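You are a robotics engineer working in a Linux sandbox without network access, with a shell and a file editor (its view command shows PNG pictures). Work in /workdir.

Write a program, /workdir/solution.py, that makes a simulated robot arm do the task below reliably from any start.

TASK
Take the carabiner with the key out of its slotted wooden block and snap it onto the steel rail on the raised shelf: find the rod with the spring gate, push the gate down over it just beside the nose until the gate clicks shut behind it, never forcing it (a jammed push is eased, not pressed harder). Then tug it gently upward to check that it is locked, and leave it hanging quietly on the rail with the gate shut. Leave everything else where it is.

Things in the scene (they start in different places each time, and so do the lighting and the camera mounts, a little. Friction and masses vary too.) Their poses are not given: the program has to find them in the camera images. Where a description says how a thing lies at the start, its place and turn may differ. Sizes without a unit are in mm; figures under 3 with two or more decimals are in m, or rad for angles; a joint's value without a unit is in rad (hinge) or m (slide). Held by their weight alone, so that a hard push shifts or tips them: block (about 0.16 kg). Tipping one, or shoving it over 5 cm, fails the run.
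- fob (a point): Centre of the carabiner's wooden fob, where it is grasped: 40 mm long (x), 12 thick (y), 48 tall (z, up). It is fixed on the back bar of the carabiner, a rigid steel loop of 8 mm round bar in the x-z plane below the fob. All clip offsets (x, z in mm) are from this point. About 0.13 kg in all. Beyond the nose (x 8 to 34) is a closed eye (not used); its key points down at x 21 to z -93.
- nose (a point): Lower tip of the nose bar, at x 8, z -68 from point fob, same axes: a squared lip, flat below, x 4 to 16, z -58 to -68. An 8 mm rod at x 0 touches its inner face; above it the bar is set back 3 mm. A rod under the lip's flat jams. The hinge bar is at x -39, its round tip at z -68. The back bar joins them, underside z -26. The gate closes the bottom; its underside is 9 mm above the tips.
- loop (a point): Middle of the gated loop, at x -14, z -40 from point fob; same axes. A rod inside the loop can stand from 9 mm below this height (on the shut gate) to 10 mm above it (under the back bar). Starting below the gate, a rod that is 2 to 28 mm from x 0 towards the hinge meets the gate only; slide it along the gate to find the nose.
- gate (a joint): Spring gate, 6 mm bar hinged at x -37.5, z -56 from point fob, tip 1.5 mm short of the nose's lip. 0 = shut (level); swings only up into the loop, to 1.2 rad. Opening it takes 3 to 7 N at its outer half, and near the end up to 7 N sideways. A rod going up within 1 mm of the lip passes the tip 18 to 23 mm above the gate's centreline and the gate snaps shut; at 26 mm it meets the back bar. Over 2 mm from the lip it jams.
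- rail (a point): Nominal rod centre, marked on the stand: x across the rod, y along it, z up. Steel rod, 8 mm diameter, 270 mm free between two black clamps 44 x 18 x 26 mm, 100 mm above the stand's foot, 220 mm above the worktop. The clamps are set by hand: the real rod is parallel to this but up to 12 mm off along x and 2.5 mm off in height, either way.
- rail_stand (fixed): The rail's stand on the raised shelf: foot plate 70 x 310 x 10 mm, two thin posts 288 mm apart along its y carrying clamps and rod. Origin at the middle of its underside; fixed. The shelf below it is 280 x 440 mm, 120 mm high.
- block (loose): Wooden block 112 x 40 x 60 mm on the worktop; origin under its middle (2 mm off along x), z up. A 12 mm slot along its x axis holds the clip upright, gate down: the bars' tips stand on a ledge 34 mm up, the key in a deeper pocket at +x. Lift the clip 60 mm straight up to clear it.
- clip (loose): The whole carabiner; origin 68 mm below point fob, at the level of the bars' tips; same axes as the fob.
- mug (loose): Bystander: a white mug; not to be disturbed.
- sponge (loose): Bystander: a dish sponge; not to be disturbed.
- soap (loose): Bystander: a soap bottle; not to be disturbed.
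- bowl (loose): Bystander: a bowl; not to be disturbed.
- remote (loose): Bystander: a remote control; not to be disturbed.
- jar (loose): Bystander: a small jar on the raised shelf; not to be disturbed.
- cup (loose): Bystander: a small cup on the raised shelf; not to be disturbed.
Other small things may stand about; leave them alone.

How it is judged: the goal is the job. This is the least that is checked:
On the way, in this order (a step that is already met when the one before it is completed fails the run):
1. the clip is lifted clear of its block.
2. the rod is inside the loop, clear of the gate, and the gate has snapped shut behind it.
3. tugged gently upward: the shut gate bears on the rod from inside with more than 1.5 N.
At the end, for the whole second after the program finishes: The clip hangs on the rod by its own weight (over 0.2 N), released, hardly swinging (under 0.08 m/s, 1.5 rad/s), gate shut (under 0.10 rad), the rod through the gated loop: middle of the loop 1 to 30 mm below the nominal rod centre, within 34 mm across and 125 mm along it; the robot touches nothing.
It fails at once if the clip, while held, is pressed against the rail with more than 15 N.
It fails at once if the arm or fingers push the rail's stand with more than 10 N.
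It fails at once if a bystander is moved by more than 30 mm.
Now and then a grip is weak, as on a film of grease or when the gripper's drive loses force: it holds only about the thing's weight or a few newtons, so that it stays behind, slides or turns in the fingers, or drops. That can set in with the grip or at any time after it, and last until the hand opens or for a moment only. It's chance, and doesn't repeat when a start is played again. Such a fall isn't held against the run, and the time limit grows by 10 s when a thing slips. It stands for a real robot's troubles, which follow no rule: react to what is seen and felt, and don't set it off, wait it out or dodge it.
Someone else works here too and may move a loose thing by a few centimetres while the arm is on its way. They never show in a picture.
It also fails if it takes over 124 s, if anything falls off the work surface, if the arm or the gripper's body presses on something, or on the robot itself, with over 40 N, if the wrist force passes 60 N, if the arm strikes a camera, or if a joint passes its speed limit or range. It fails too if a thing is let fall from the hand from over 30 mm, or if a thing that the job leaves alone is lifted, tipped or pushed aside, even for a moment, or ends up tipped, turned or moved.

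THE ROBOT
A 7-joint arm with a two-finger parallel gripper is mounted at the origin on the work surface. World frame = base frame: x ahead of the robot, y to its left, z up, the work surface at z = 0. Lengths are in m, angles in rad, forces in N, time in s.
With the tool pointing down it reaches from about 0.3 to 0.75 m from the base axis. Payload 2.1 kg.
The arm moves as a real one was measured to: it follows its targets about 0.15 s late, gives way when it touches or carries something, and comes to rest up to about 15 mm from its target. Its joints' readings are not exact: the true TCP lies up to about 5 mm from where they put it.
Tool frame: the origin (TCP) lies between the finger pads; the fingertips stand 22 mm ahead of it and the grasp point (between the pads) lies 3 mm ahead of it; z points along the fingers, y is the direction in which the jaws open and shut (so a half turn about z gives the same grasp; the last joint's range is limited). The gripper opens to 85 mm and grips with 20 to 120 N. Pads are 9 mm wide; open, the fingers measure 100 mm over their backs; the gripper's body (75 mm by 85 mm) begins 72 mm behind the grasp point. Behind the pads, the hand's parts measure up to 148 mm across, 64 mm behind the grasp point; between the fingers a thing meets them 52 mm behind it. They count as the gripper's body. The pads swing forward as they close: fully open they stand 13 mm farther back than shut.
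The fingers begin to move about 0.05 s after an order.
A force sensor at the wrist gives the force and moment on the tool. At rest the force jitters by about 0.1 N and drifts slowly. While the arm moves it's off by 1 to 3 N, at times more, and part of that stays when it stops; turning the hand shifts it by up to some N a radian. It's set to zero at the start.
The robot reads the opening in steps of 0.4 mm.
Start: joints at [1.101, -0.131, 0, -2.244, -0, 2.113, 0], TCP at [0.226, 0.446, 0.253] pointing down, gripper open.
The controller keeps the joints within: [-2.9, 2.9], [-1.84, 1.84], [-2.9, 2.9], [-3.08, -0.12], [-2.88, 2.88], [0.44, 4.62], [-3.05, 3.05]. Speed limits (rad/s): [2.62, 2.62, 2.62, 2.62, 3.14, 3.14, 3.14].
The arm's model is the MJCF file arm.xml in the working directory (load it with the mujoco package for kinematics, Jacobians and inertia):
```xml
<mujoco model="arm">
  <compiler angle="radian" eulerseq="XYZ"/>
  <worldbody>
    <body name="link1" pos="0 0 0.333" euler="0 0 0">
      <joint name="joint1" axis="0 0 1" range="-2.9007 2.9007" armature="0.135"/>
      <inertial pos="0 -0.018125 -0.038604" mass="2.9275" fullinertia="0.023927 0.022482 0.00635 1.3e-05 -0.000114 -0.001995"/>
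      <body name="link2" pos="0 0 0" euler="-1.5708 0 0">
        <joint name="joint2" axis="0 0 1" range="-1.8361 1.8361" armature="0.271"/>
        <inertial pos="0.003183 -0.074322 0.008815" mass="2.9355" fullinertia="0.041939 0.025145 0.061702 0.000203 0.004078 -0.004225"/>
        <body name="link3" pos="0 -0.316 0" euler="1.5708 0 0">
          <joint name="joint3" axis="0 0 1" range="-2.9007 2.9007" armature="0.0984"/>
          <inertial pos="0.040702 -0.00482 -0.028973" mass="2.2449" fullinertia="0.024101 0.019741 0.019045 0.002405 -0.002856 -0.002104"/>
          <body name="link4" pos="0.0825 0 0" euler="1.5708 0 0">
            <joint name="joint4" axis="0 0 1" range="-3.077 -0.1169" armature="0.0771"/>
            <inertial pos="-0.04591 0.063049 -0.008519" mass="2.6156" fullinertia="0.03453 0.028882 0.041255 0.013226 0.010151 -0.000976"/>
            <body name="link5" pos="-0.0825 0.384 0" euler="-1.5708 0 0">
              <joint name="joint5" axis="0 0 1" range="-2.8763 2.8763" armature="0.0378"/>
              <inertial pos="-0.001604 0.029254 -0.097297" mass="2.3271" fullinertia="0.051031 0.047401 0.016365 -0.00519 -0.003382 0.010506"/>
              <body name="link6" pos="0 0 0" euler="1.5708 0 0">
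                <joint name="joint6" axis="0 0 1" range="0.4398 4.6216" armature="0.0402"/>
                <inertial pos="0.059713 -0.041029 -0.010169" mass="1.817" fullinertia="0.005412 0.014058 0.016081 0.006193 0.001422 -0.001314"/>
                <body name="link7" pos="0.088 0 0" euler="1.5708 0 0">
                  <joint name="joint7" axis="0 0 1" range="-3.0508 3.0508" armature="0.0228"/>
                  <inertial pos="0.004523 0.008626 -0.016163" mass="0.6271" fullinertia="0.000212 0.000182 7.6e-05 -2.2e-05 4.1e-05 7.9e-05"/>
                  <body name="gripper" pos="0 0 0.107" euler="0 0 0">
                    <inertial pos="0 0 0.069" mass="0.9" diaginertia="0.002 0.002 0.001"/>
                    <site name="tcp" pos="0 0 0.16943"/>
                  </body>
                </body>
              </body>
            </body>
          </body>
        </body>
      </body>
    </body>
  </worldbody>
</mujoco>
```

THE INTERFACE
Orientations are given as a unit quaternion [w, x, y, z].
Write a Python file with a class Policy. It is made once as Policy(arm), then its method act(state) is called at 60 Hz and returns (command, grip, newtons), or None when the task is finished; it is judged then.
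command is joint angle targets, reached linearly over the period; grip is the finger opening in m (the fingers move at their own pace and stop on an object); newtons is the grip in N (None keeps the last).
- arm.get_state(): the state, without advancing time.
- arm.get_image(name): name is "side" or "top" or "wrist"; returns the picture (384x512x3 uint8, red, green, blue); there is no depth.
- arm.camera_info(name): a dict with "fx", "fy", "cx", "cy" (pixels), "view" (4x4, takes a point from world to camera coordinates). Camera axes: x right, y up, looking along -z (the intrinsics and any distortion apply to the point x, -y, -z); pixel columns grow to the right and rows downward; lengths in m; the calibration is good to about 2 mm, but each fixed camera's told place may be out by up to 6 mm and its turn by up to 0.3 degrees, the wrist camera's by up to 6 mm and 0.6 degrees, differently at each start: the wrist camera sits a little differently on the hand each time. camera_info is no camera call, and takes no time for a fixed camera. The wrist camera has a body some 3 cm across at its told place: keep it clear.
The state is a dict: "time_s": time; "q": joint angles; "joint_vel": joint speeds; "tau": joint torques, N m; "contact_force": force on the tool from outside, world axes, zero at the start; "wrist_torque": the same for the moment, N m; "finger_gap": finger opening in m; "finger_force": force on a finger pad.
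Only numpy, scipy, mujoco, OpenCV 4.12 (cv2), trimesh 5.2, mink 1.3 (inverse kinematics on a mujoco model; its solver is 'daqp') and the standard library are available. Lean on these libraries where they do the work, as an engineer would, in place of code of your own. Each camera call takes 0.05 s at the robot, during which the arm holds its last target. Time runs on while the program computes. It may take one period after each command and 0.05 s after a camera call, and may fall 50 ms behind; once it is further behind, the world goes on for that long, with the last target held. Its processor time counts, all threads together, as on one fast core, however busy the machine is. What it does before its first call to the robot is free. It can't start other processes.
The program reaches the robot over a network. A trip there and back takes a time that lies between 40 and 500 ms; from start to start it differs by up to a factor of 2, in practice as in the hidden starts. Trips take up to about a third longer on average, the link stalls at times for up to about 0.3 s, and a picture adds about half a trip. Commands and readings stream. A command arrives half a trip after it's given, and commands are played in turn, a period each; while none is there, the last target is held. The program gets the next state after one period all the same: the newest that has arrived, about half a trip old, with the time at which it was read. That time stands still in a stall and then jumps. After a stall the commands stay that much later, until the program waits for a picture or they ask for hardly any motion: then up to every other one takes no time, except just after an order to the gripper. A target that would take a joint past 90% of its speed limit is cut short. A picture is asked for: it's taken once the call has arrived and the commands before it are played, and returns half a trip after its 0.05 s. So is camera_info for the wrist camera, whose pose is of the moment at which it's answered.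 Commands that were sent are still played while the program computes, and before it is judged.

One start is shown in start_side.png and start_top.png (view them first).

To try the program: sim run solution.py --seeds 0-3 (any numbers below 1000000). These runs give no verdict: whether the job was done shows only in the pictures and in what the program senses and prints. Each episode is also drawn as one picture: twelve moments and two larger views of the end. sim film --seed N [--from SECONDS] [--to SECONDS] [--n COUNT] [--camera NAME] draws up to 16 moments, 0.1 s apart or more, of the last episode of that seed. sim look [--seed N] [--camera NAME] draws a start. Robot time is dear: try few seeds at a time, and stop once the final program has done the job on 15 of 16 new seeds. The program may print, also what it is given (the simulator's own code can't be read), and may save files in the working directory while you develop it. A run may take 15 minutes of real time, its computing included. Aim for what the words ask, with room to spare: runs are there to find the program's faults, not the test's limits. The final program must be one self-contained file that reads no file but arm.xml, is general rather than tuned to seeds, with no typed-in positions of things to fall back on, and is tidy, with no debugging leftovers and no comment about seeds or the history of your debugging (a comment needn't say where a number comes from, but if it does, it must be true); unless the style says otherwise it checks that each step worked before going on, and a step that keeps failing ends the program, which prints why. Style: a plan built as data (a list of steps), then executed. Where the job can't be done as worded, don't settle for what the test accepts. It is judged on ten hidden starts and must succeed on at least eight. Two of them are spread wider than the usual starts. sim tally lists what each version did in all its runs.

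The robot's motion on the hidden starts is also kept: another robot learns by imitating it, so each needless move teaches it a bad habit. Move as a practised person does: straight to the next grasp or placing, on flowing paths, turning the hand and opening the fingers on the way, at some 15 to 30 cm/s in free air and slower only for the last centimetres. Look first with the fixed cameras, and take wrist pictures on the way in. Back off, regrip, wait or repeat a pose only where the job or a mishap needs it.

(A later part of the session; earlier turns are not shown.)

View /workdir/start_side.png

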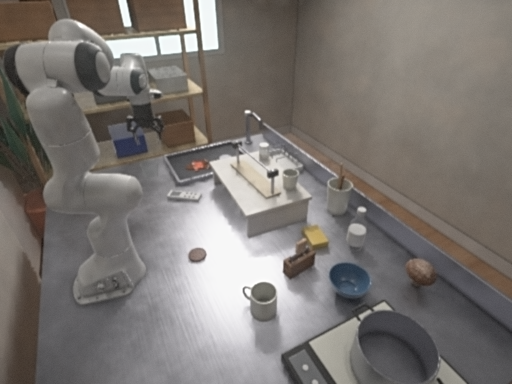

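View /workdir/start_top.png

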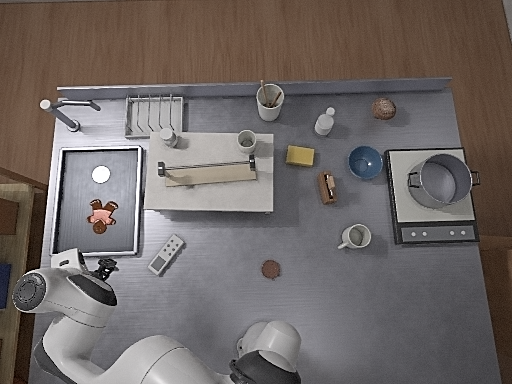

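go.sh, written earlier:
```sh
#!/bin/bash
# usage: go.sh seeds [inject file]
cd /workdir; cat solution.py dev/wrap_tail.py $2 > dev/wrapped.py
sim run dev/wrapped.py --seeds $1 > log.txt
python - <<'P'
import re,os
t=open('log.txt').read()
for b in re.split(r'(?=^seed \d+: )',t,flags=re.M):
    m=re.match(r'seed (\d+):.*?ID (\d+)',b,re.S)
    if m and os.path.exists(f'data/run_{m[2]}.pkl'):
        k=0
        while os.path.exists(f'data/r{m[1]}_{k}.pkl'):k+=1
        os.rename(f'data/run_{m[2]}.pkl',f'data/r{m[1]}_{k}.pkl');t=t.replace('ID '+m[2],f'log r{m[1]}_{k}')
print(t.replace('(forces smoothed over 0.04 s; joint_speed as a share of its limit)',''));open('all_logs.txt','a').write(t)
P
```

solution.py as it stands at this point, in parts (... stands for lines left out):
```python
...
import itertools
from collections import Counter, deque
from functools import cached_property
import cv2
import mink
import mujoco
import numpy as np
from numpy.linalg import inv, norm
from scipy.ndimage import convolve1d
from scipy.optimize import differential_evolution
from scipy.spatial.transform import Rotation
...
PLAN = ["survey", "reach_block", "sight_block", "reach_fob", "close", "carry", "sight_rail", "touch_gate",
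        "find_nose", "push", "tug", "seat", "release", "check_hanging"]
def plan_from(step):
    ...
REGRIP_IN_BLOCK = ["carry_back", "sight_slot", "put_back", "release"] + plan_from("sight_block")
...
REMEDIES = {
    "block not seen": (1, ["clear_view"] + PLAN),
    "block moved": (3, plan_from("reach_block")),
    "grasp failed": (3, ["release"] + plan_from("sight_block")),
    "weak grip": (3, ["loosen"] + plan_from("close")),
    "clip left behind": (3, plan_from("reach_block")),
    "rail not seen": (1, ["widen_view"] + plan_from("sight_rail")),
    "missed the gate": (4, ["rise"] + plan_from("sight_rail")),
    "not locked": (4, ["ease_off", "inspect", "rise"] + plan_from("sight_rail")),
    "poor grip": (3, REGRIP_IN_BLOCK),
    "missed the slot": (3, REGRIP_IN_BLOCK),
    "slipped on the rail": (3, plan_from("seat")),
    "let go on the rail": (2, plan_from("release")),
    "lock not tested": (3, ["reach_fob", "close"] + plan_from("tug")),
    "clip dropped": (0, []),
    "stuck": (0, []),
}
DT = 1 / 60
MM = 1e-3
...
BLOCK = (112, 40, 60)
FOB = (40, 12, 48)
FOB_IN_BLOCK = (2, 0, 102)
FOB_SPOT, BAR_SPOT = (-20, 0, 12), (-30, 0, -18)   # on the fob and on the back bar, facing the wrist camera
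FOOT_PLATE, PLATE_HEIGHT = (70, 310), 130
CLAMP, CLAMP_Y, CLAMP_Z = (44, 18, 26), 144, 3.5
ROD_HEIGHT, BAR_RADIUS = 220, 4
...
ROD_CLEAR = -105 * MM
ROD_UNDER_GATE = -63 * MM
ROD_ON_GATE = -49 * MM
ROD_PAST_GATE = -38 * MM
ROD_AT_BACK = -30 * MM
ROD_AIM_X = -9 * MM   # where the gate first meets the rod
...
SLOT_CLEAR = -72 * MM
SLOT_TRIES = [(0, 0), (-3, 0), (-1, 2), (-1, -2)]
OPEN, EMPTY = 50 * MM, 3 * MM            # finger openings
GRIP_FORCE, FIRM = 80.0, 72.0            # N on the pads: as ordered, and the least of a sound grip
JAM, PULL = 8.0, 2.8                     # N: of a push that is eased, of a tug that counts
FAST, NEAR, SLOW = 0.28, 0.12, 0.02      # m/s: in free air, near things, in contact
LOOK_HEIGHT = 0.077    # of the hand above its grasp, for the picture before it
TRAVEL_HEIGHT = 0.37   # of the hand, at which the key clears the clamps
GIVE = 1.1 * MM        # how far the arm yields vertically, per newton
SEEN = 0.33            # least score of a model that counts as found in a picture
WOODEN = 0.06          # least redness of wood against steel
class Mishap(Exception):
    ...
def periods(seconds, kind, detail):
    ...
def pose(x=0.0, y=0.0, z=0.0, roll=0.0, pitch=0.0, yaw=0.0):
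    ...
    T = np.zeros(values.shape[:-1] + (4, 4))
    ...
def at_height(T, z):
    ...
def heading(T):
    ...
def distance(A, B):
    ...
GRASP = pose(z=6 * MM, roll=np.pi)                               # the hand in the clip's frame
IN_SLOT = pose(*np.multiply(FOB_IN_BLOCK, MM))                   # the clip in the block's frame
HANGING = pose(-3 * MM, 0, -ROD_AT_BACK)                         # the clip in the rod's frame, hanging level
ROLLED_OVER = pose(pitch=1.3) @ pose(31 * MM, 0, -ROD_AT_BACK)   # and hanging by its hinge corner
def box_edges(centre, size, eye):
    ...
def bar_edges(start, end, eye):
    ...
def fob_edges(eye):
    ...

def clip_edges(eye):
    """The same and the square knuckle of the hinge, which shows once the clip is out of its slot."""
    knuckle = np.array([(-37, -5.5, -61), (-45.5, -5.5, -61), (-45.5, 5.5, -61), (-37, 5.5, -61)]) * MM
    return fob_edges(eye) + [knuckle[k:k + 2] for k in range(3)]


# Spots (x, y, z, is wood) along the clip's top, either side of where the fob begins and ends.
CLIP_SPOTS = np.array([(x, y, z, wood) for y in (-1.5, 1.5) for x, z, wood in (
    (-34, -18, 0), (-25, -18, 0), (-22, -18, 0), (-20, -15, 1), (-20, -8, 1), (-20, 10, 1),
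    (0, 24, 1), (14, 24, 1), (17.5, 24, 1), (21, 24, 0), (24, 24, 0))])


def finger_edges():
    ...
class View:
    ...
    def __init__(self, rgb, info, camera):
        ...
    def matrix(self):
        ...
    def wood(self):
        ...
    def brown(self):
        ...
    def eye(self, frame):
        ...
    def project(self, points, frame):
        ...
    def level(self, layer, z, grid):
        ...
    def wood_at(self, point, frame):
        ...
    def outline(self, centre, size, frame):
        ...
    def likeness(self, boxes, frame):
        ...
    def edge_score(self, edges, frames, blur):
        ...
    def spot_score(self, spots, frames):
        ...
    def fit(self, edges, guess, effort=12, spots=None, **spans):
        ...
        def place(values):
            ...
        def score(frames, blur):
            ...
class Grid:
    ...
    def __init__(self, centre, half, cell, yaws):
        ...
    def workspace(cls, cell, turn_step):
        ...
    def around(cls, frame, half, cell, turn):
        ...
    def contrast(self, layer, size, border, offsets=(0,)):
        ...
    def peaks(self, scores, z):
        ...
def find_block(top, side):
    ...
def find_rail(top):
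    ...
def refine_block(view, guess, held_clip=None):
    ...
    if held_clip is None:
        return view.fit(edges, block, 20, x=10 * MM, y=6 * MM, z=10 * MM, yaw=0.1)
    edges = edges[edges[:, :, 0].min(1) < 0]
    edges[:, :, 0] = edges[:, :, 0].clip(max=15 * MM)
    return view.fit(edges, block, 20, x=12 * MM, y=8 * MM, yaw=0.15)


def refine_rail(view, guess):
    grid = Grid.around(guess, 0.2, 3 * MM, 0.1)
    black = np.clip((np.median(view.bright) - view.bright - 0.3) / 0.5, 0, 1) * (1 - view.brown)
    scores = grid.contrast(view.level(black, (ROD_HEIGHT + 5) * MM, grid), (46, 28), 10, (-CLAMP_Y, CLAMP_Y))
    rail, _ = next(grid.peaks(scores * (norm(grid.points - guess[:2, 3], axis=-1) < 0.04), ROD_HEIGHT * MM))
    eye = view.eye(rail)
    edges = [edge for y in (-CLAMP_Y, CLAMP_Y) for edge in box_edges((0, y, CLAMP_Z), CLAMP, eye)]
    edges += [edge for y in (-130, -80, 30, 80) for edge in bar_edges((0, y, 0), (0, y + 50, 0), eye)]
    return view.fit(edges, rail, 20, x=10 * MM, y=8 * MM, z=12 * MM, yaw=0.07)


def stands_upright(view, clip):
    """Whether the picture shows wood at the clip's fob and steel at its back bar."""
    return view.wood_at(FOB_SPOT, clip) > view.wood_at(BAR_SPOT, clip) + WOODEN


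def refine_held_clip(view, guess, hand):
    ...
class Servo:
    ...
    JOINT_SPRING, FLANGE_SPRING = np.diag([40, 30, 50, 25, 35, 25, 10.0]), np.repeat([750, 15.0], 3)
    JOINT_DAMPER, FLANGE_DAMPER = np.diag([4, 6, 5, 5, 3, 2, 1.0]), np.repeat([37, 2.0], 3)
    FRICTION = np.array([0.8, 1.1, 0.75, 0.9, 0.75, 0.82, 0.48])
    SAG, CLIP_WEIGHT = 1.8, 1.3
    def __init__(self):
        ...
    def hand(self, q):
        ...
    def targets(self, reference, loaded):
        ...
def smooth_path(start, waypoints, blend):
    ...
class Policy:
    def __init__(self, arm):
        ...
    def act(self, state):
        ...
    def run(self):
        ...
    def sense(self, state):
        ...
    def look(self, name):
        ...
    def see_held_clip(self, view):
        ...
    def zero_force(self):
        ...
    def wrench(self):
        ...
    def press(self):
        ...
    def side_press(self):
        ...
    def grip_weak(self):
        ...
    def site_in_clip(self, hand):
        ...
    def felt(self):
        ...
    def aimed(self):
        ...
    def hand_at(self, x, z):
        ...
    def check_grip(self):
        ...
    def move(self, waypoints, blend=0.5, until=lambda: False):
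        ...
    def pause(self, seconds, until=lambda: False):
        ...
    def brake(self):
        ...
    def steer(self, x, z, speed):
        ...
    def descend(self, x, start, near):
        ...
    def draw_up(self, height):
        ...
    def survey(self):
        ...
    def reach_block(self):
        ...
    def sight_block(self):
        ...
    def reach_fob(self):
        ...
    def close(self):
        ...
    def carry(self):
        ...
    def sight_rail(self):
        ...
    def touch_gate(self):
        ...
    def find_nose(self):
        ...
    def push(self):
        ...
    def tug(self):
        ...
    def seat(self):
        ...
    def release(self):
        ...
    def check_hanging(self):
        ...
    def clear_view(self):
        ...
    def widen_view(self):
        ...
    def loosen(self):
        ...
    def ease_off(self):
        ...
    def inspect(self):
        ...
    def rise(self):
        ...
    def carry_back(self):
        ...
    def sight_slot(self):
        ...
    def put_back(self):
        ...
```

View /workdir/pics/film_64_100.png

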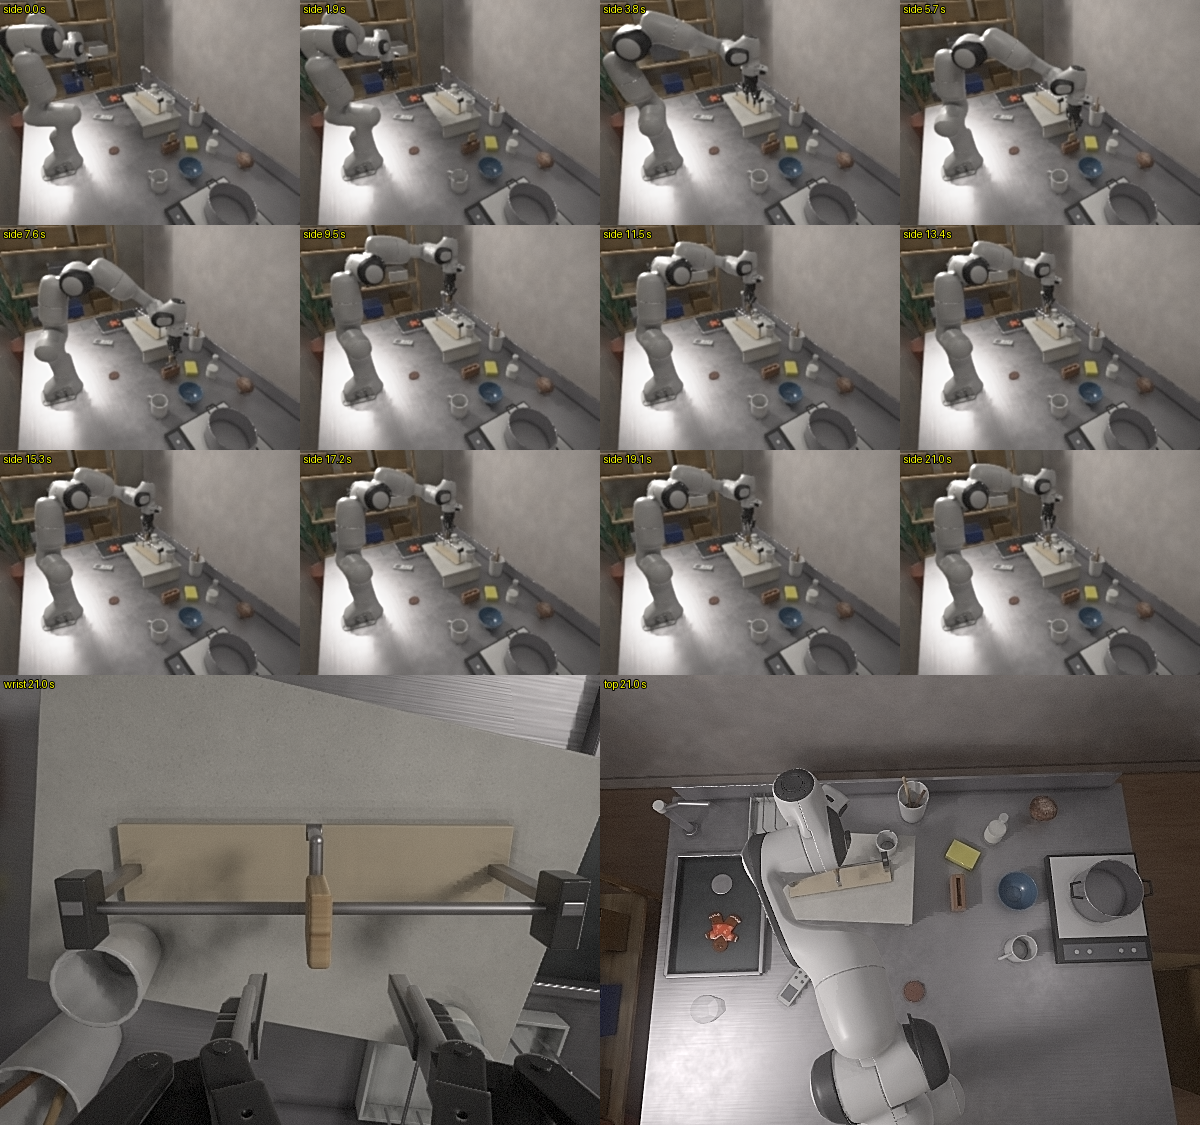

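```bash
cd /workdir && sim run solution.py --seeds 104-107 | grep -v drawn; sim run solution.py --seeds 108-111 | grep -v drawn
```

```text
seed 104: ran (20.12 s, 0.52 s of it while the program computed)
  peaks (forces smoothed over 0.04 s; joint_speed as a share of its limit): {'wrist_N': 5.56, 'joint_speed': 0.28}
  printed:
    Done: the clip is locked and hangs on the rail.
seed 105: ran (22.25 s, 0.53 s of it while the program computed)
  peaks (forces smoothed over 0.04 s; joint_speed as a share of its limit): {'wrist_N': 5.72, 'joint_speed': 0.34}
  printed:
    Done: the clip is locked and hangs on the rail.
seed 106: ran (23.28 s, 0.57 s of it while the program computed)
  peaks (forces smoothed over 0.04 s; joint_speed as a share of its limit): {'wrist_N': 5.47, 'joint_speed': 0.31}
  printed:
    Done: the clip is locked and hangs on the rail.
seed 107: ran (20.44 s, 0.4 s of it while the program computed)
  peaks (forces smoothed over 0.04 s; joint_speed as a share of its limit): {'wrist_N': 5.5, 'joint_speed': 0.32}
  printed:
    Done: the clip is locked and hangs on the rail.
4 run
seed 108: ran (25.54 s, 0.66 s of it while the program computed)
  peaks (forces smoothed over 0.04 s; joint_speed as a share of its limit): {'wrist_N': 5.67, 'joint_speed': 0.28}
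  printed:
    7.0 s, carry: weak grip (13 N on the pads)
    12.0 s, sight_rail: rail not seen (score 0.25 from the wrist)
    Done: the clip is locked and hangs on the rail.
seed 109: ran (22.51 s, 0.56 s of it while the program computed)
  peaks (forces smoothed over 0.04 s; joint_speed as a share of its limit): {'wrist_N': 5.26, 'joint_speed': 0.29}
  printed:
    Done: the clip is locked and hangs on the rail.
seed 110: ran (24.95 s, 0.65 s of it while the program computed)
  peaks (forces smoothed over 0.04 s; joint_speed as a share of its limit): {'wrist_N': 5.47, 'joint_speed': 0.26}
  printed:
    7.3 s, carry: weak grip (10 N on the pads)
    Done: the clip is locked and hangs on the rail.
seed 111: ran (24.14 s, 0.6 s of it while the program computed)
  peaks (forces smoothed over 0.04 s; joint_speed as a share of its limit): {'wrist_N': 5.46, 'joint_speed': 0.29}
  printed:
    Done: the clip is locked and hangs on the rail.
4 run
```

```bash
cd /workdir && sim film --seed 108 --from 10.5 --to 25.5 --n 12 --camera wrist; ls -t pics | head -3
```

```text
picture: /workdir/pics/part_2_108.png
part_2_108.png
film_72_111.png
film_72_110.png
```

View /workdir/pics/part_2_108.png

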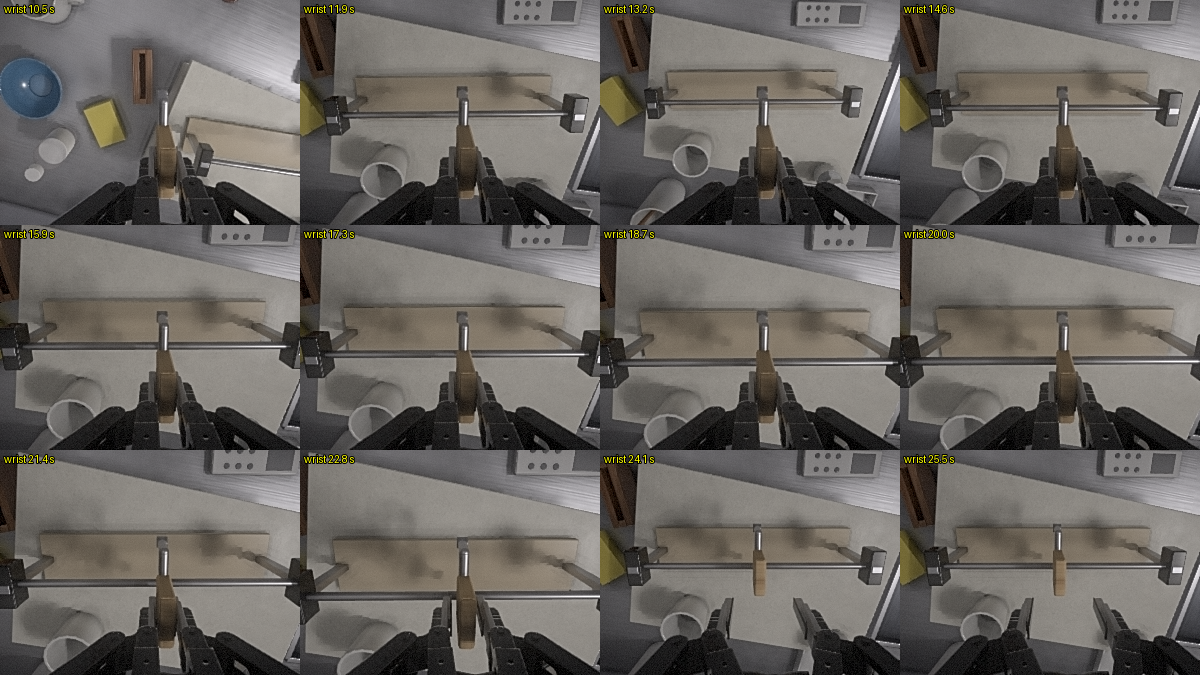

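```bash
cd /workdir && dev/go.sh 108 | grep -v drawn; python dev/show.py pics r108_0; cat dev/off.py
```

```text
seed 108: ran (23.57 s, 0.72 s of it while the program computed)
  peaks : {'wrist_N': 5.67, 'joint_speed': 0.28}
  printed:
    log r108_0
       fit sight_block 12 [1.2 1.6 1.5] [ 0. -0.  0.] 0.41
       fit sight_block 10 [ 0.5 -0.6 -1.4] [0.  0.  0.1] 0.50
       fit sight_block 9 [0.8 0.5 0. ] [-1.1 -0.   0. ] 0.55
       fit sight_rail 26 [-2.1  5.8 10.1] [ 0.   0.  -0.3] 0.28
    10.2 s, sight_rail: rail not seen (score 0.28 from the wrist)
       fit sight_rail 26 [-1.7 -1.5 -1.5] [0.  0.  0.4] 0.47
       fit sight_rail 14 [ 0.7  1.2 -1.3] [-0.  -0.4 -0. ] 0.47
       fit sight_rail 14 [ 1.4  1.3 -2.8] [ 0.  -0.2 -0. ] 0.47
       fit check_hanging 14 [-1.1 -0.5  0. ] [ 0.3 -1.3  0. ] 0.53
    Done: the clip is locked and hangs on the rail.
    survey 0.0, reach_block 0.9, sight_block 4.6, reach_fob 5.1, close 6.1, carry 6.8, sight_rail 9.7, widen_view 10.2, sight_rail 11.3, touch_gate 11.7, find_nose 13.9, push 15.5, tug 17.5, seat 19.2, release 20.4, check_hanging 21.6
    peak {'widen_view': 1.8, 'touch_gate': 1.7, 'find_nose': 4.5, 'push': 4.3, 'tug': 3.5, 'seat': 4.5}
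    shift [('find_nose', [-0.0, -1.5]), ('push', [1.5, 0.0])]
1 run

import pickle,sys,time,glob;sys.path.insert(0,'.')
from solution import *
from show import overlay,sheet
np.set_printoptions(precision=1,suppress=True)
V=lambda p:View(p[1],p[2],inv(p[2]['view']))
FITS=[];_f=View.fit
def f(s,e,g,*a,**k):
    r=_f(s,e,g,*a,**k);FITS[:]=[(np.array(e),s.matrix@r[0])];return r
View.fit=f
out={}
for fn in sorted(glob.glob('data/r*_*.pkl')):
    log,pics,fits=pickle.load(open(fn,'rb'))
    for i,p in enumerate(pics):
        if p[4] not in sys.argv[1:]: continue
        v=V(p);c=p[6];t=time.process_time()
        if p[4]=='sight_block': r,s=refine_block(v,at_height(c['block'],0));old=pics[min(i+1,len(pics)-1)][6]['block']
        if p[4]=='sight_slot': r,s=refine_block(v,c['block'],c['hand']@c['held']);old=c['block']
        if p[4]=='sight_rail': r,s=refine_rail(v,c['rail']);old=pics[min(i+1,len(pics)-1)][6]['rail']
        d=inv(old)@r;print(fn[5:-4],p[4],d[:3,3]*1e3,'%.1f z %.1f s %.2f t %.2f'%(np.degrees(heading(d)),r[2,3]*1e3,s,time.process_time()-t))
        im=overlay(pics,[(i,*FITS[0],0)],i);out.setdefault(p[4],[]).append(im[60:300] if p[4]=='sight_rail' else im[:320,140:340])
for k,W in out.items(): sheet(W,f'pics/o_{k}.png',4 if k=='sight_rail' else 10)
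```

View /workdir/pics/w.png

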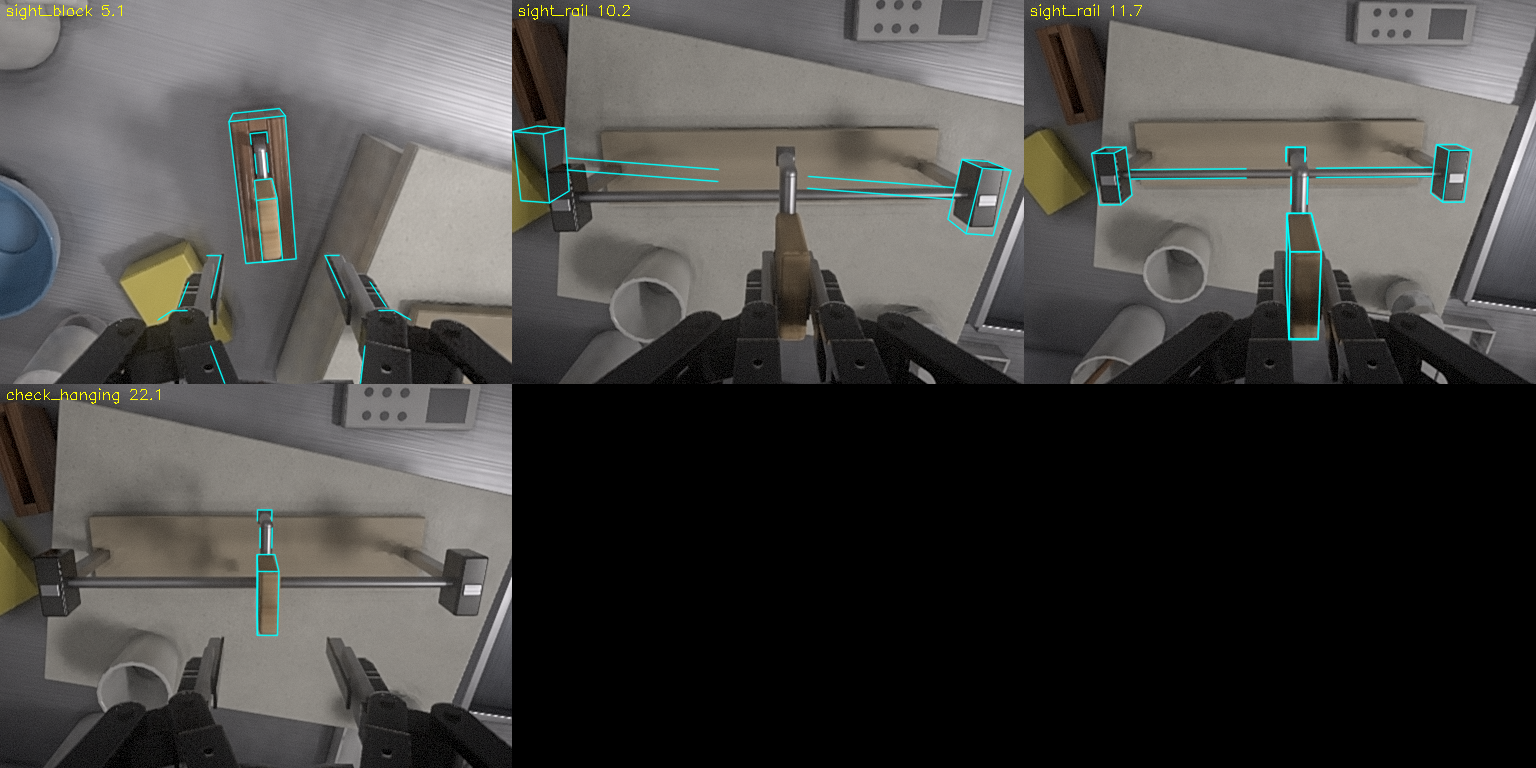

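```bash
cd /workdir && cat > dev/railtest.py <<'P'
import pickle,sys,time,glob;sys.path.insert(0,'.')
from solution import *
np.set_printoptions(precision=1,suppress=True)
V=lambda p:View(p[1],p[2],inv(p[2]['view']))
def rail_edges(eye):
    edges = [edge for y in (-CLAMP_Y, CLAMP_Y) for edge in box_edges((0, y, CLAMP_Z), CLAMP, eye)]
    return np.array(edges + [edge for y in (-130, -80, 30, 80) for edge in bar_edges((0, y, 0), (0, y + 50, 0), eye)])
def sweep(view,guess):
    x,y,yaw=(a.ravel() for a in np.meshgrid(np.linspace(-.03,.03,21),np.linspace(-.02,.02,9),np.linspace(-.08,.08,9)))
    fr=at_height(guess,.22)@pose(x,y,yaw=yaw);E=rail_edges(view.eye(guess))
    sc=np.concatenate([view.edge_score(E,f,2.0) for f in np.array_split(fr,2)])
    r=fr[sc.argmax()]
    return view.fit(rail_edges(view.eye(r)), r, 20, x=10 * MM, y=8 * MM, z=12 * MM, yaw=0.07)
def wide(view,guess):
    r=at_height(guess,.22)
    return view.fit(rail_edges(view.eye(r)), r, 40, x=25 * MM, y=15 * MM, z=12 * MM, yaw=0.08)
rng=np.random.default_rng(0);seen=set();bad=Counter();T=Counter();n=0
for fn in sorted(glob.glob('data/r*_*.pkl')):
    if 'run_' in fn: continue
    log,pics,fits=pickle.load(open(fn,'rb'))
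    for i,p in enumerate(pics):
        if p[4]!='sight_rail' or fn.split('_')[0] in seen: continue
        seen.add(fn.split('_')[0])
        v=V(p);g=p[6]['rail'];R={k:f(v,g) for k,f in dict(old=refine_rail,sweep=sweep,wide=wide).items()}
        best=max(R.values(),key=lambda r:r[1]);d=inv(g)@best[0]
        print(fn[5:-4],d[:3,3]*1e3,'%.1f'%np.degrees(heading(d)),{k:'%.2f %.1f'%(r[1],distance(r[0],best[0])*1e3) for k,r in R.items()})
        for _ in range(8):
            gg=at_height(best[0],.22)@pose(*rng.uniform(-1,1,2)*(.024,.015),yaw=rng.uniform(-.07,.07));n+=1
            for k,f in dict(old=refine_rail,sweep=sweep,wide=wide).items():
                t=time.process_time();r=f(v,gg);T[k]+=time.process_time()-t
                if abs((inv(best[0])@r[0])[0,3])>.002 or r[1]<best[1]-.05: bad[k]+=1;print('    bad',k,'%.2f'%r[1],(inv(best[0])@r[0])[:3,3]*1e3)
print(n,bad,{k:t/n for k,t in T.items()})
P
python dev/railtest.py
```

```text
r108_0 [ 8.4 -3.2 -1.5] 0.4 {'old': '0.28 20.3', 'sweep': '0.48 0.0', 'wide': '0.48 0.1'}
    bad old 0.30 [-13.5  -7.   12. ]
    bad old 0.30 [-13.5  -7.   11.8]
    bad old 0.32 [-13.7  -0.8   0.1]
    bad old 0.30 [-13.5  -7.   11.9]
    bad old 0.30 [-13.5  -7.1  12. ]
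    bad old 0.30 [-13.5  -7.1  12.1]
    bad old 0.30 [-13.4  -7.   11.9]
r10_0 [ 5.  -7.2 -1. ] 1.3 {'old': '0.48 2.4', 'sweep': '0.49 0.1', 'wide': '0.49 0.0'}
r11_0 [20.4  3.7  0.7] -0.4 {'old': '0.49 0.1', 'sweep': '0.49 0.0', 'wide': '0.49 0.2'}
r12_0 [16.2 -8.1  5.8] 0.7 {'old': '0.48 0.0', 'sweep': '0.48 0.2', 'wide': '0.48 0.2'}
    bad wide 0.44 [  3.5  -7.1 -13.2]
r13_0 [  4.9 -10.1   2.2] 2.1 {'old': '0.47 3.1', 'sweep': '0.47 3.0', 'wide': '0.47 0.0'}
r14_0 [  9.9 -11.3   1.4] 0.4 {'old': '0.45 0.0', 'sweep': '0.45 1.2', 'wide': '0.45 0.1'}
r16_0 [ 8.  -2.9  3.7] -0.3 {'old': '0.45 0.2', 'sweep': '0.45 0.1', 'wide': '0.45 0.0'}
r17_0 [  9.6 -11.9   4.9] 0.5 {'old': '0.51 0.0', 'sweep': '0.51 0.1', 'wide': '0.51 2.0'}
r18_0 [10.4 -3.1  4. ] 0.7 {'old': '0.53 0.0', 'sweep': '0.53 0.1', 'wide': '0.53 0.0'}
r19_0 [-0.1 -4.5  1.9] -0.8 {'old': '0.48 0.0', 'sweep': '0.48 0.1', 'wide': '0.47 1.7'}
r20_0 [ 9.1 -2.8  4. ] 1.0 {'old': '0.51 0.1', 'sweep': '0.51 0.0', 'wide': '0.51 0.0'}
r2_0 [-1.3 -7.2 -3.3] 2.1 {'old': '0.48 0.1', 'sweep': '0.48 0.0', 'wide': '0.48 0.1'}
r3_0 [7.  1.3 2.3] 1.9 {'old': '0.47 0.2', 'sweep': '0.47 0.1', 'wide': '0.47 0.0'}
r4_0 [11.4 -4.7 -2.5] 1.8 {'old': '0.42 0.1', 'sweep': '0.42 0.1', 'wide': '0.42 0.0'}
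r5_0 [-3.3 -2.1 -1.3] -0.8 {'old': '0.51 0.1', 'sweep': '0.51 0.0', 'wide': '0.51 0.4'}
r6_0 [ 7.7 -4.8  4. ] 0.7 {'old': '0.47 0.1', 'sweep': '0.47 0.0', 'wide': '0.47 0.1'}
r7_0 [6.9 1.  3.2] 1.8 {'old': '0.48 0.1', 'sweep': '0.48 0.1', 'wide': '0.48 0.0'}
r8_0 [0.6 1.7 0.5] 1.4 {'old': '0.48 0.1', 'sweep': '0.48 0.0', 'wide': '0.48 0.2'}
r9_0 [-9.2 -4.2  1.5] 1.3 {'old': '0.47 0.0', 'sweep': '0.47 0.1', 'wide': '0.47 0.2'}
152 Counter({'old': 7, 'wide': 1}) {'old': 0.07045929932236855, 'sweep': 0.06609936759210513, 'wide': 0.08297377331578946}
```

```bash
cd /workdir && python - <<'P'
s=open('solution.py').read()
a=s.index('def refine_rail(');b=s.index('def stands_upright')
s=s[:a]+'''def refine_rail(view, guess):
    """The rail in a wrist picture: a sweep over places and turns near `guess`, then a fit from the best."""
    guess = at_height(guess, ROD_HEIGHT * MM)
    x, y = np.mgrid[-39:40:3, -20:21:5].reshape(2, -1) * MM
    sweep = np.array([guess @ pose(x, y, yaw=yaw) for yaw in np.linspace(-0.1, 0.1, 11)])
    edges = rail_edges(view.eye(guess))
    scores = np.array([view.edge_score(edges, frames, 2.0) for frames in sweep])
    rail = sweep[np.unravel_index(scores.argmax(), scores.shape)]
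    return view.fit(rail_edges(view.eye(rail)), rail, 20, x=10 * MM, y=8 * MM, z=12 * MM, yaw=0.07)


'''+s[b:]
a=s.index('# Spots (x, y, z, is wood)')
s=s[:a]+'''def rail_edges(eye):
    """Both clamps, and the rod either side of where a held clip hides it."""
    clamps = [edge for y in (-CLAMP_Y, CLAMP_Y) for edge in box_edges((0, y, CLAMP_Z), CLAMP, eye)]
    return np.array(clamps + [edge for y in (-130, -80, 30, 80) for edge in bar_edges((0, y, 0), (0, y + 50, 0), eye)])


'''+s[a:]
open('solution.py','w').write(s)
P
awk 'length>120' solution.py
sed -i 's/,wide=wide//g; s/(.024,.015)/(.033,.02)/; s/range(8)/range(12)/' dev/railtest.py; python dev/railtest.py | grep -v "bad sweep"; python dev/off.py sight_rail | awk '{print $1,$(NF-2),$NF}' | sort -k2 | head -8
```

```text
r108_0 [ 8.4 -3.2 -1.5] 0.4 {'old': '0.48 0.0', 'sweep': '0.48 0.0'}
r10_0 [ 4.9 -7.1 -1. ] 1.3 {'old': '0.49 0.0', 'sweep': '0.49 0.0'}
r11_0 [20.4  3.7  0.7] -0.4 {'old': '0.49 0.0', 'sweep': '0.49 0.0'}
r12_0 [16.2 -7.9  5.9] 0.7 {'old': '0.48 0.0', 'sweep': '0.48 0.0'}
r13_0 [  6.  -10.6   4.9] 2.2 {'old': '0.47 0.0', 'sweep': '0.47 0.0'}
r14_0 [ 10.6 -10.9   0.4] 0.6 {'old': '0.45 0.0', 'sweep': '0.45 0.0'}
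r16_0 [ 8.  -2.8  3.6] -0.3 {'old': '0.45 0.0', 'sweep': '0.45 0.0'}
r17_0 [  9.6 -11.9   4.8] 0.5 {'old': '0.51 0.0', 'sweep': '0.51 0.0'}
r18_0 [10.4 -3.1  4.1] 0.7 {'old': '0.53 0.0', 'sweep': '0.53 0.0'}
r19_0 [-0.1 -4.6  1.9] -0.8 {'old': '0.48 0.0', 'sweep': '0.48 0.0'}
r20_0 [ 9.1 -2.8  4. ] 1.0 {'old': '0.51 0.0', 'sweep': '0.51 0.0'}
r2_0 [-1.3 -7.2 -3.3] 2.1 {'old': '0.48 0.0', 'sweep': '0.48 0.0'}
r3_0 [7.  1.2 2.3] 1.9 {'old': '0.47 0.0', 'sweep': '0.47 0.0'}
r4_0 [11.3 -4.8 -2.5] 1.8 {'old': '0.42 0.0', 'sweep': '0.42 0.0'}
r5_0 [-3.3 -2.1 -1.3] -0.8 {'old': '0.51 0.0', 'sweep': '0.51 0.0'}
r6_0 [ 7.7 -4.8  4. ] 0.7 {'old': '0.47 0.0', 'sweep': '0.47 0.0'}
r7_0 [6.9 1.  3.2] 1.8 {'old': '0.48 0.0', 'sweep': '0.48 0.0'}
r8_0 [0.6 1.7 0.5] 1.4 {'old': '0.48 0.0', 'sweep': '0.48 0.0'}
r9_0 [-9.2 -4.2  1.4] 1.4 {'old': '0.47 0.0', 'sweep': '0.47 0.0'}
228 Counter() {'old': 0.07741720431578951, 'sweep': 0.06643179732017535}
r4_0 0.42 0.08
r4_2 0.43 0.08
r4_1 0.43 0.09
r14_0 0.45 0.08
r16_0 0.45 0.08
r13_0 0.45 0.09
r4_1 0.45 0.09
r13_1 0.46 0.08
```

```bash
cd /workdir && md5sum solution.py; for r in 200-203 204-207; do sim run solution.py --seeds $r | grep -v "drawn\|printed" | sed 's/(forces.*limit)//'; done
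```

```text
19e255d574566d46a70bd02ced52c98f  solution.py
seed 200: ran (21.02 s, 0.53 s of it while the program computed)
  peaks : {'wrist_N': 5.99, 'joint_speed': 0.34}
    Done: the clip is locked and hangs on the rail.
seed 201: ran (20.99 s, 0.54 s of it while the program computed)
  peaks : {'wrist_N': 5.61, 'joint_speed': 0.32}
    Done: the clip is locked and hangs on the rail.
seed 202: ran (45.83 s, 1.17 s of it while the program computed)
  peaks : {'wrist_N': 5.42, 'joint_speed': 0.29}
    14.8 s, find_nose: missed the gate (the nose was not felt where it should be)
    16.3 s, sight_rail: poor grip (1 failed tries, 25 N on the pads)
    Done: the clip is locked and hangs on the rail.
seed 203: ran (26.3 s, 0.53 s of it while the program computed)
  peaks : {'wrist_N': 5.64, 'joint_speed': 0.28}
    7.9 s, carry: weak grip (7 N on the pads)
    Done: the clip is locked and hangs on the rail.
4 run
seed 204: ran (20.99 s, 0.42 s of it while the program computed)
  peaks : {'wrist_N': 6.03, 'joint_speed': 0.32}
    Done: the clip is locked and hangs on the rail.
seed 205: ran (21.68 s, 0.63 s of it while the program computed)
  peaks : {'wrist_N': 5.44, 'joint_speed': 0.38}
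    Done: the clip is locked and hangs on the rail.
seed 206: ran (22.86 s, 0.59 s of it while the program computed)
  peaks : {'wrist_N': 5.53, 'joint_speed': 0.28}
    Done: the clip is locked and hangs on the rail.
seed 207: ran (20.18 s, 0.39 s of it while the program computed)
  peaks : {'wrist_N': 5.41, 'joint_speed': 0.32}
    Done: the clip is locked and hangs on the rail.
4 run
```

```bash
cd /workdir && for r in 208-211 212-215; do sim run solution.py --seeds $r | grep -v "drawn\|printed" | sed 's/(forces.*limit)//'; done; sim tally | tail -4; python - <<'P'
import glob,cv2,numpy as np
W=[]
for s in range(200,216):
    im=cv2.imread(sorted(glob.glob(f'pics/film_*_{s}.png'))[-1]);w=im[675:,:];w=cv2.resize(w,(880,330),interpolation=cv2.INTER_AREA)
    cv2.putText(w,str(s),(100,25),0,.8,(0,255,255),2);W.append(w)
for k in (0,1):
    V=W[8*k:8*k+8];cv2.imwrite(f'pics/ends{k}.png',np.vstack([np.hstack(V[i:i+2]) for i in range(0,8,2)]))
P
```

```text
seed 208: ran (22.66 s, 0.57 s of it while the program computed)
  peaks : {'wrist_N': 5.67, 'joint_speed': 0.31}
    Done: the clip is locked and hangs on the rail.
seed 209: ran (22.97 s, 0.53 s of it while the program computed)
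  peaks : {'wrist_N': 5.89, 'joint_speed': 0.3}
    Done: the clip is locked and hangs on the rail.
seed 210: ran (21.87 s, 0.65 s of it while the program computed)
  peaks : {'wrist_N': 5.64, 'joint_speed': 0.31}
    Done: the clip is locked and hangs on the rail.
seed 211: ran (22.79 s, 0.53 s of it while the program computed)
  peaks : {'wrist_N': 5.78, 'joint_speed': 0.35}
    Done: the clip is locked and hangs on the rail.
4 run
seed 212: ran (22.52 s, 0.57 s of it while the program computed)
  peaks : {'wrist_N': 5.81, 'joint_speed': 0.3}
    Done: the clip is locked and hangs on the rail.
seed 213: ran (21.14 s, 0.55 s of it while the program computed)
  peaks : {'wrist_N': 5.64, 'joint_speed': 0.41}
    Done: the clip is locked and hangs on the rail.
seed 214: ran (22.97 s, 0.54 s of it while the program computed)
  peaks : {'wrist_N': 5.69, 'joint_speed': 0.32}
    Done: the clip is locked and hangs on the rail.
seed 215: ran (22.2 s, 0.54 s of it while the program computed)
  peaks : {'wrist_N': 5.52, 'joint_speed': 0.33}
    Done: the clip is locked and hangs on the rail.
4 run
version 15, dev/wrapped.py: 4 runs, on seeds 17-20; peak wrist force 7 N, highest fall 0 mm, largest shift of a thing to be left alone 0 mm
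version 16, solution.py: 12 runs, on seeds 100-111; peak wrist force 6 N, highest fall 0 mm, largest shift of a thing to be left alone 0 mm
version 17, dev/wrapped.py: 1 runs, on seeds 108; peak wrist force 6 N, highest fall 0 mm, largest shift of a thing to be left alone 0 mm
version 18, solution.py as it stands: 16 runs, on seeds 200-215; peak wrist force 6 N, highest fall 0 mm, largest shift of a thing to be left alone 0 mm
```

View /workdir/pics/ends0.png

View /workdir/pics/ends1.png

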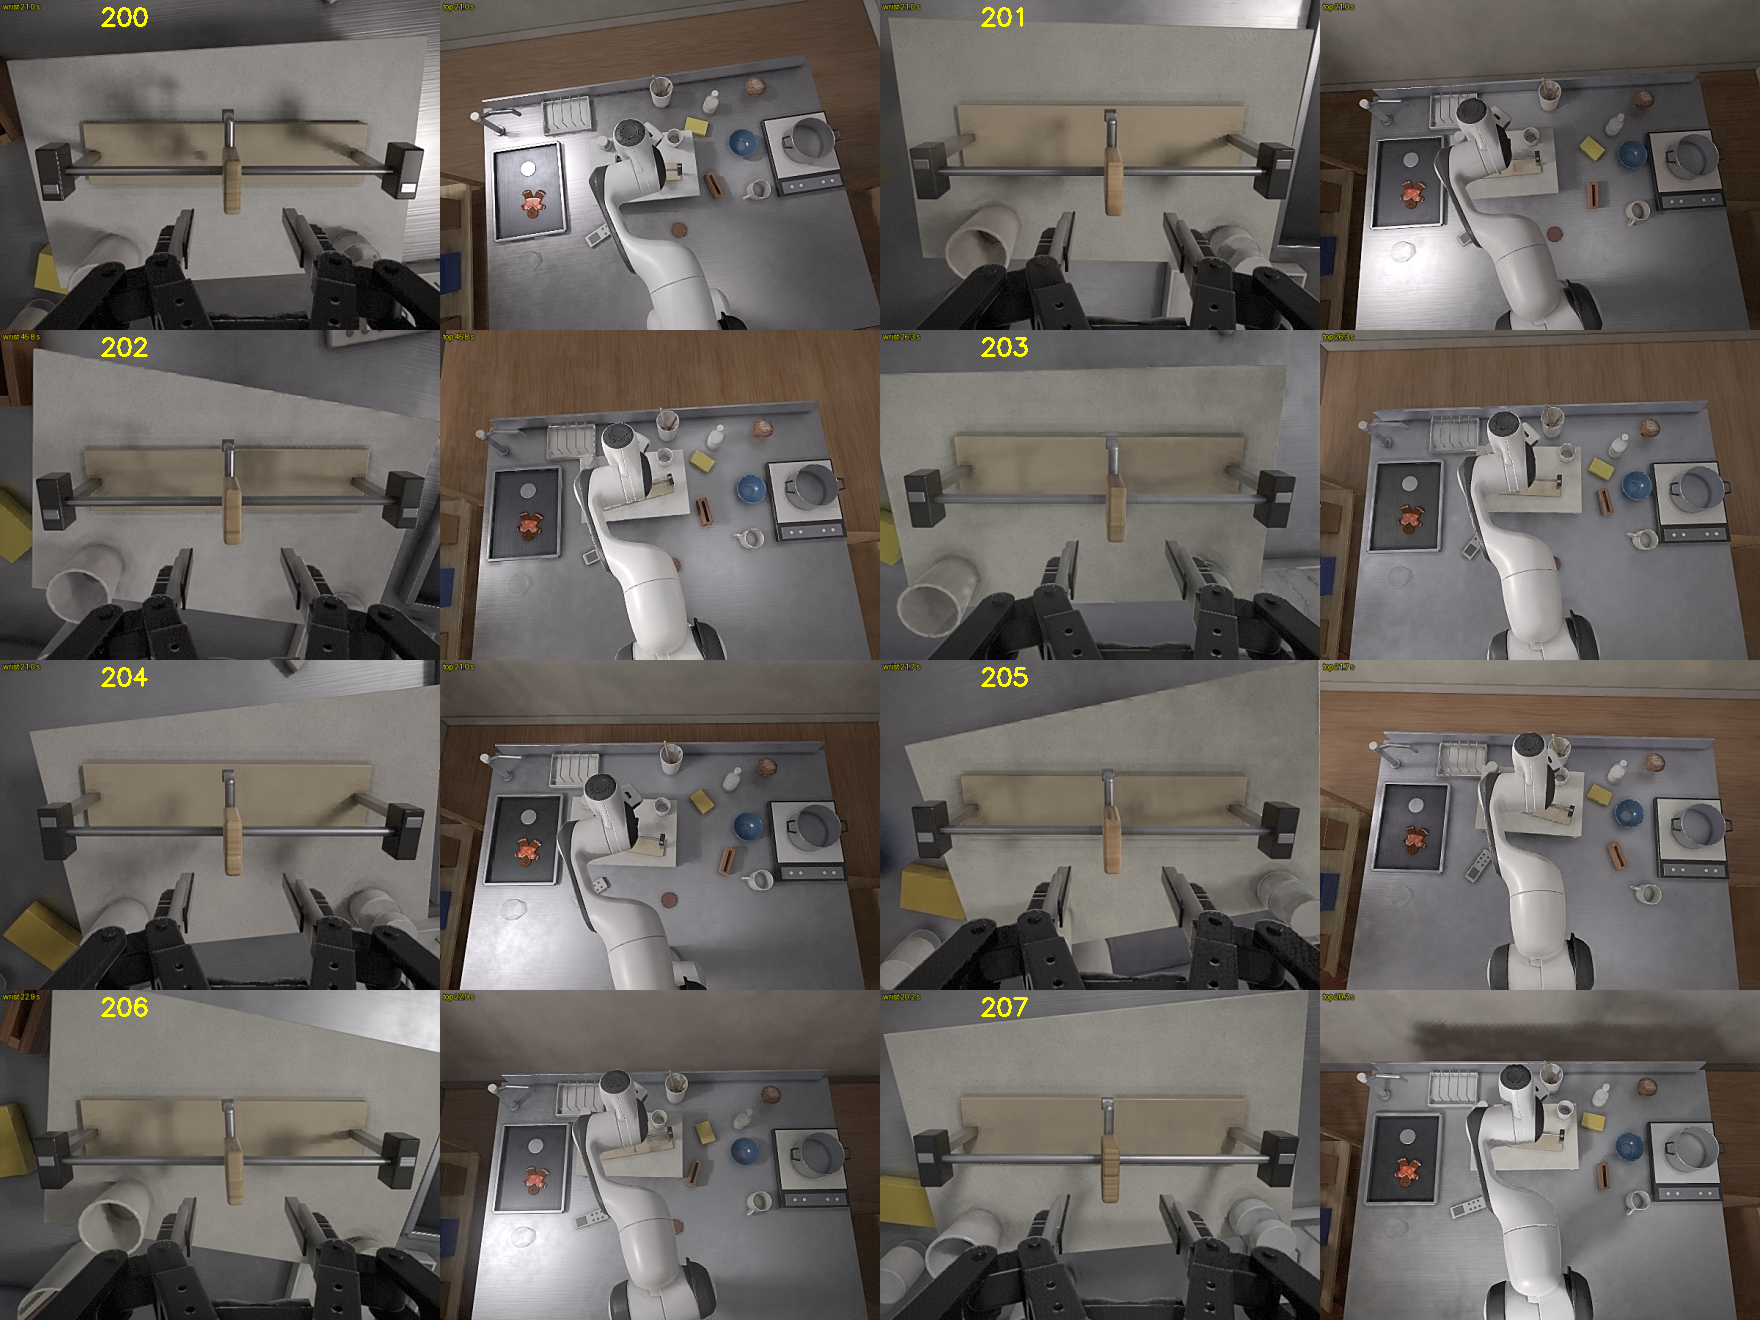

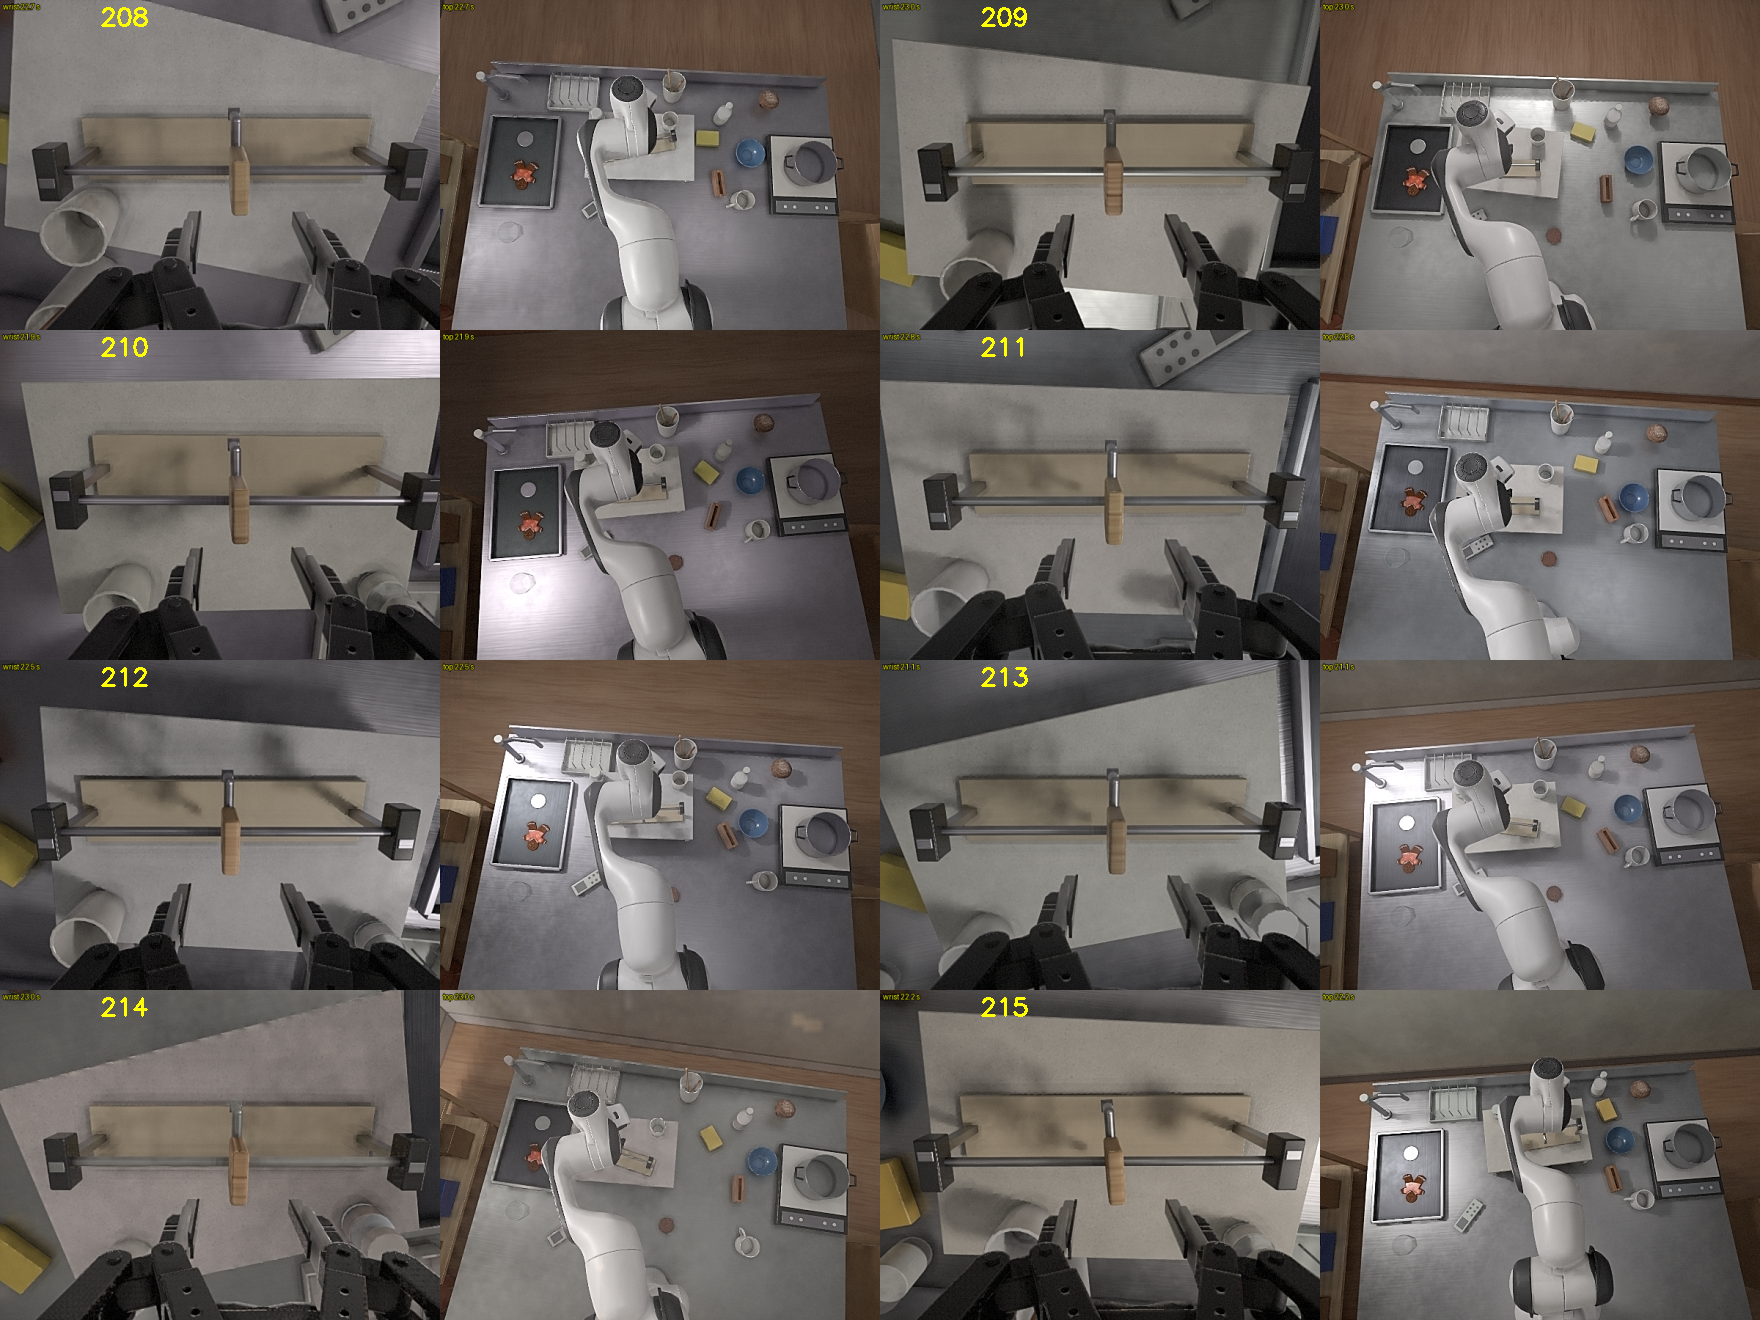

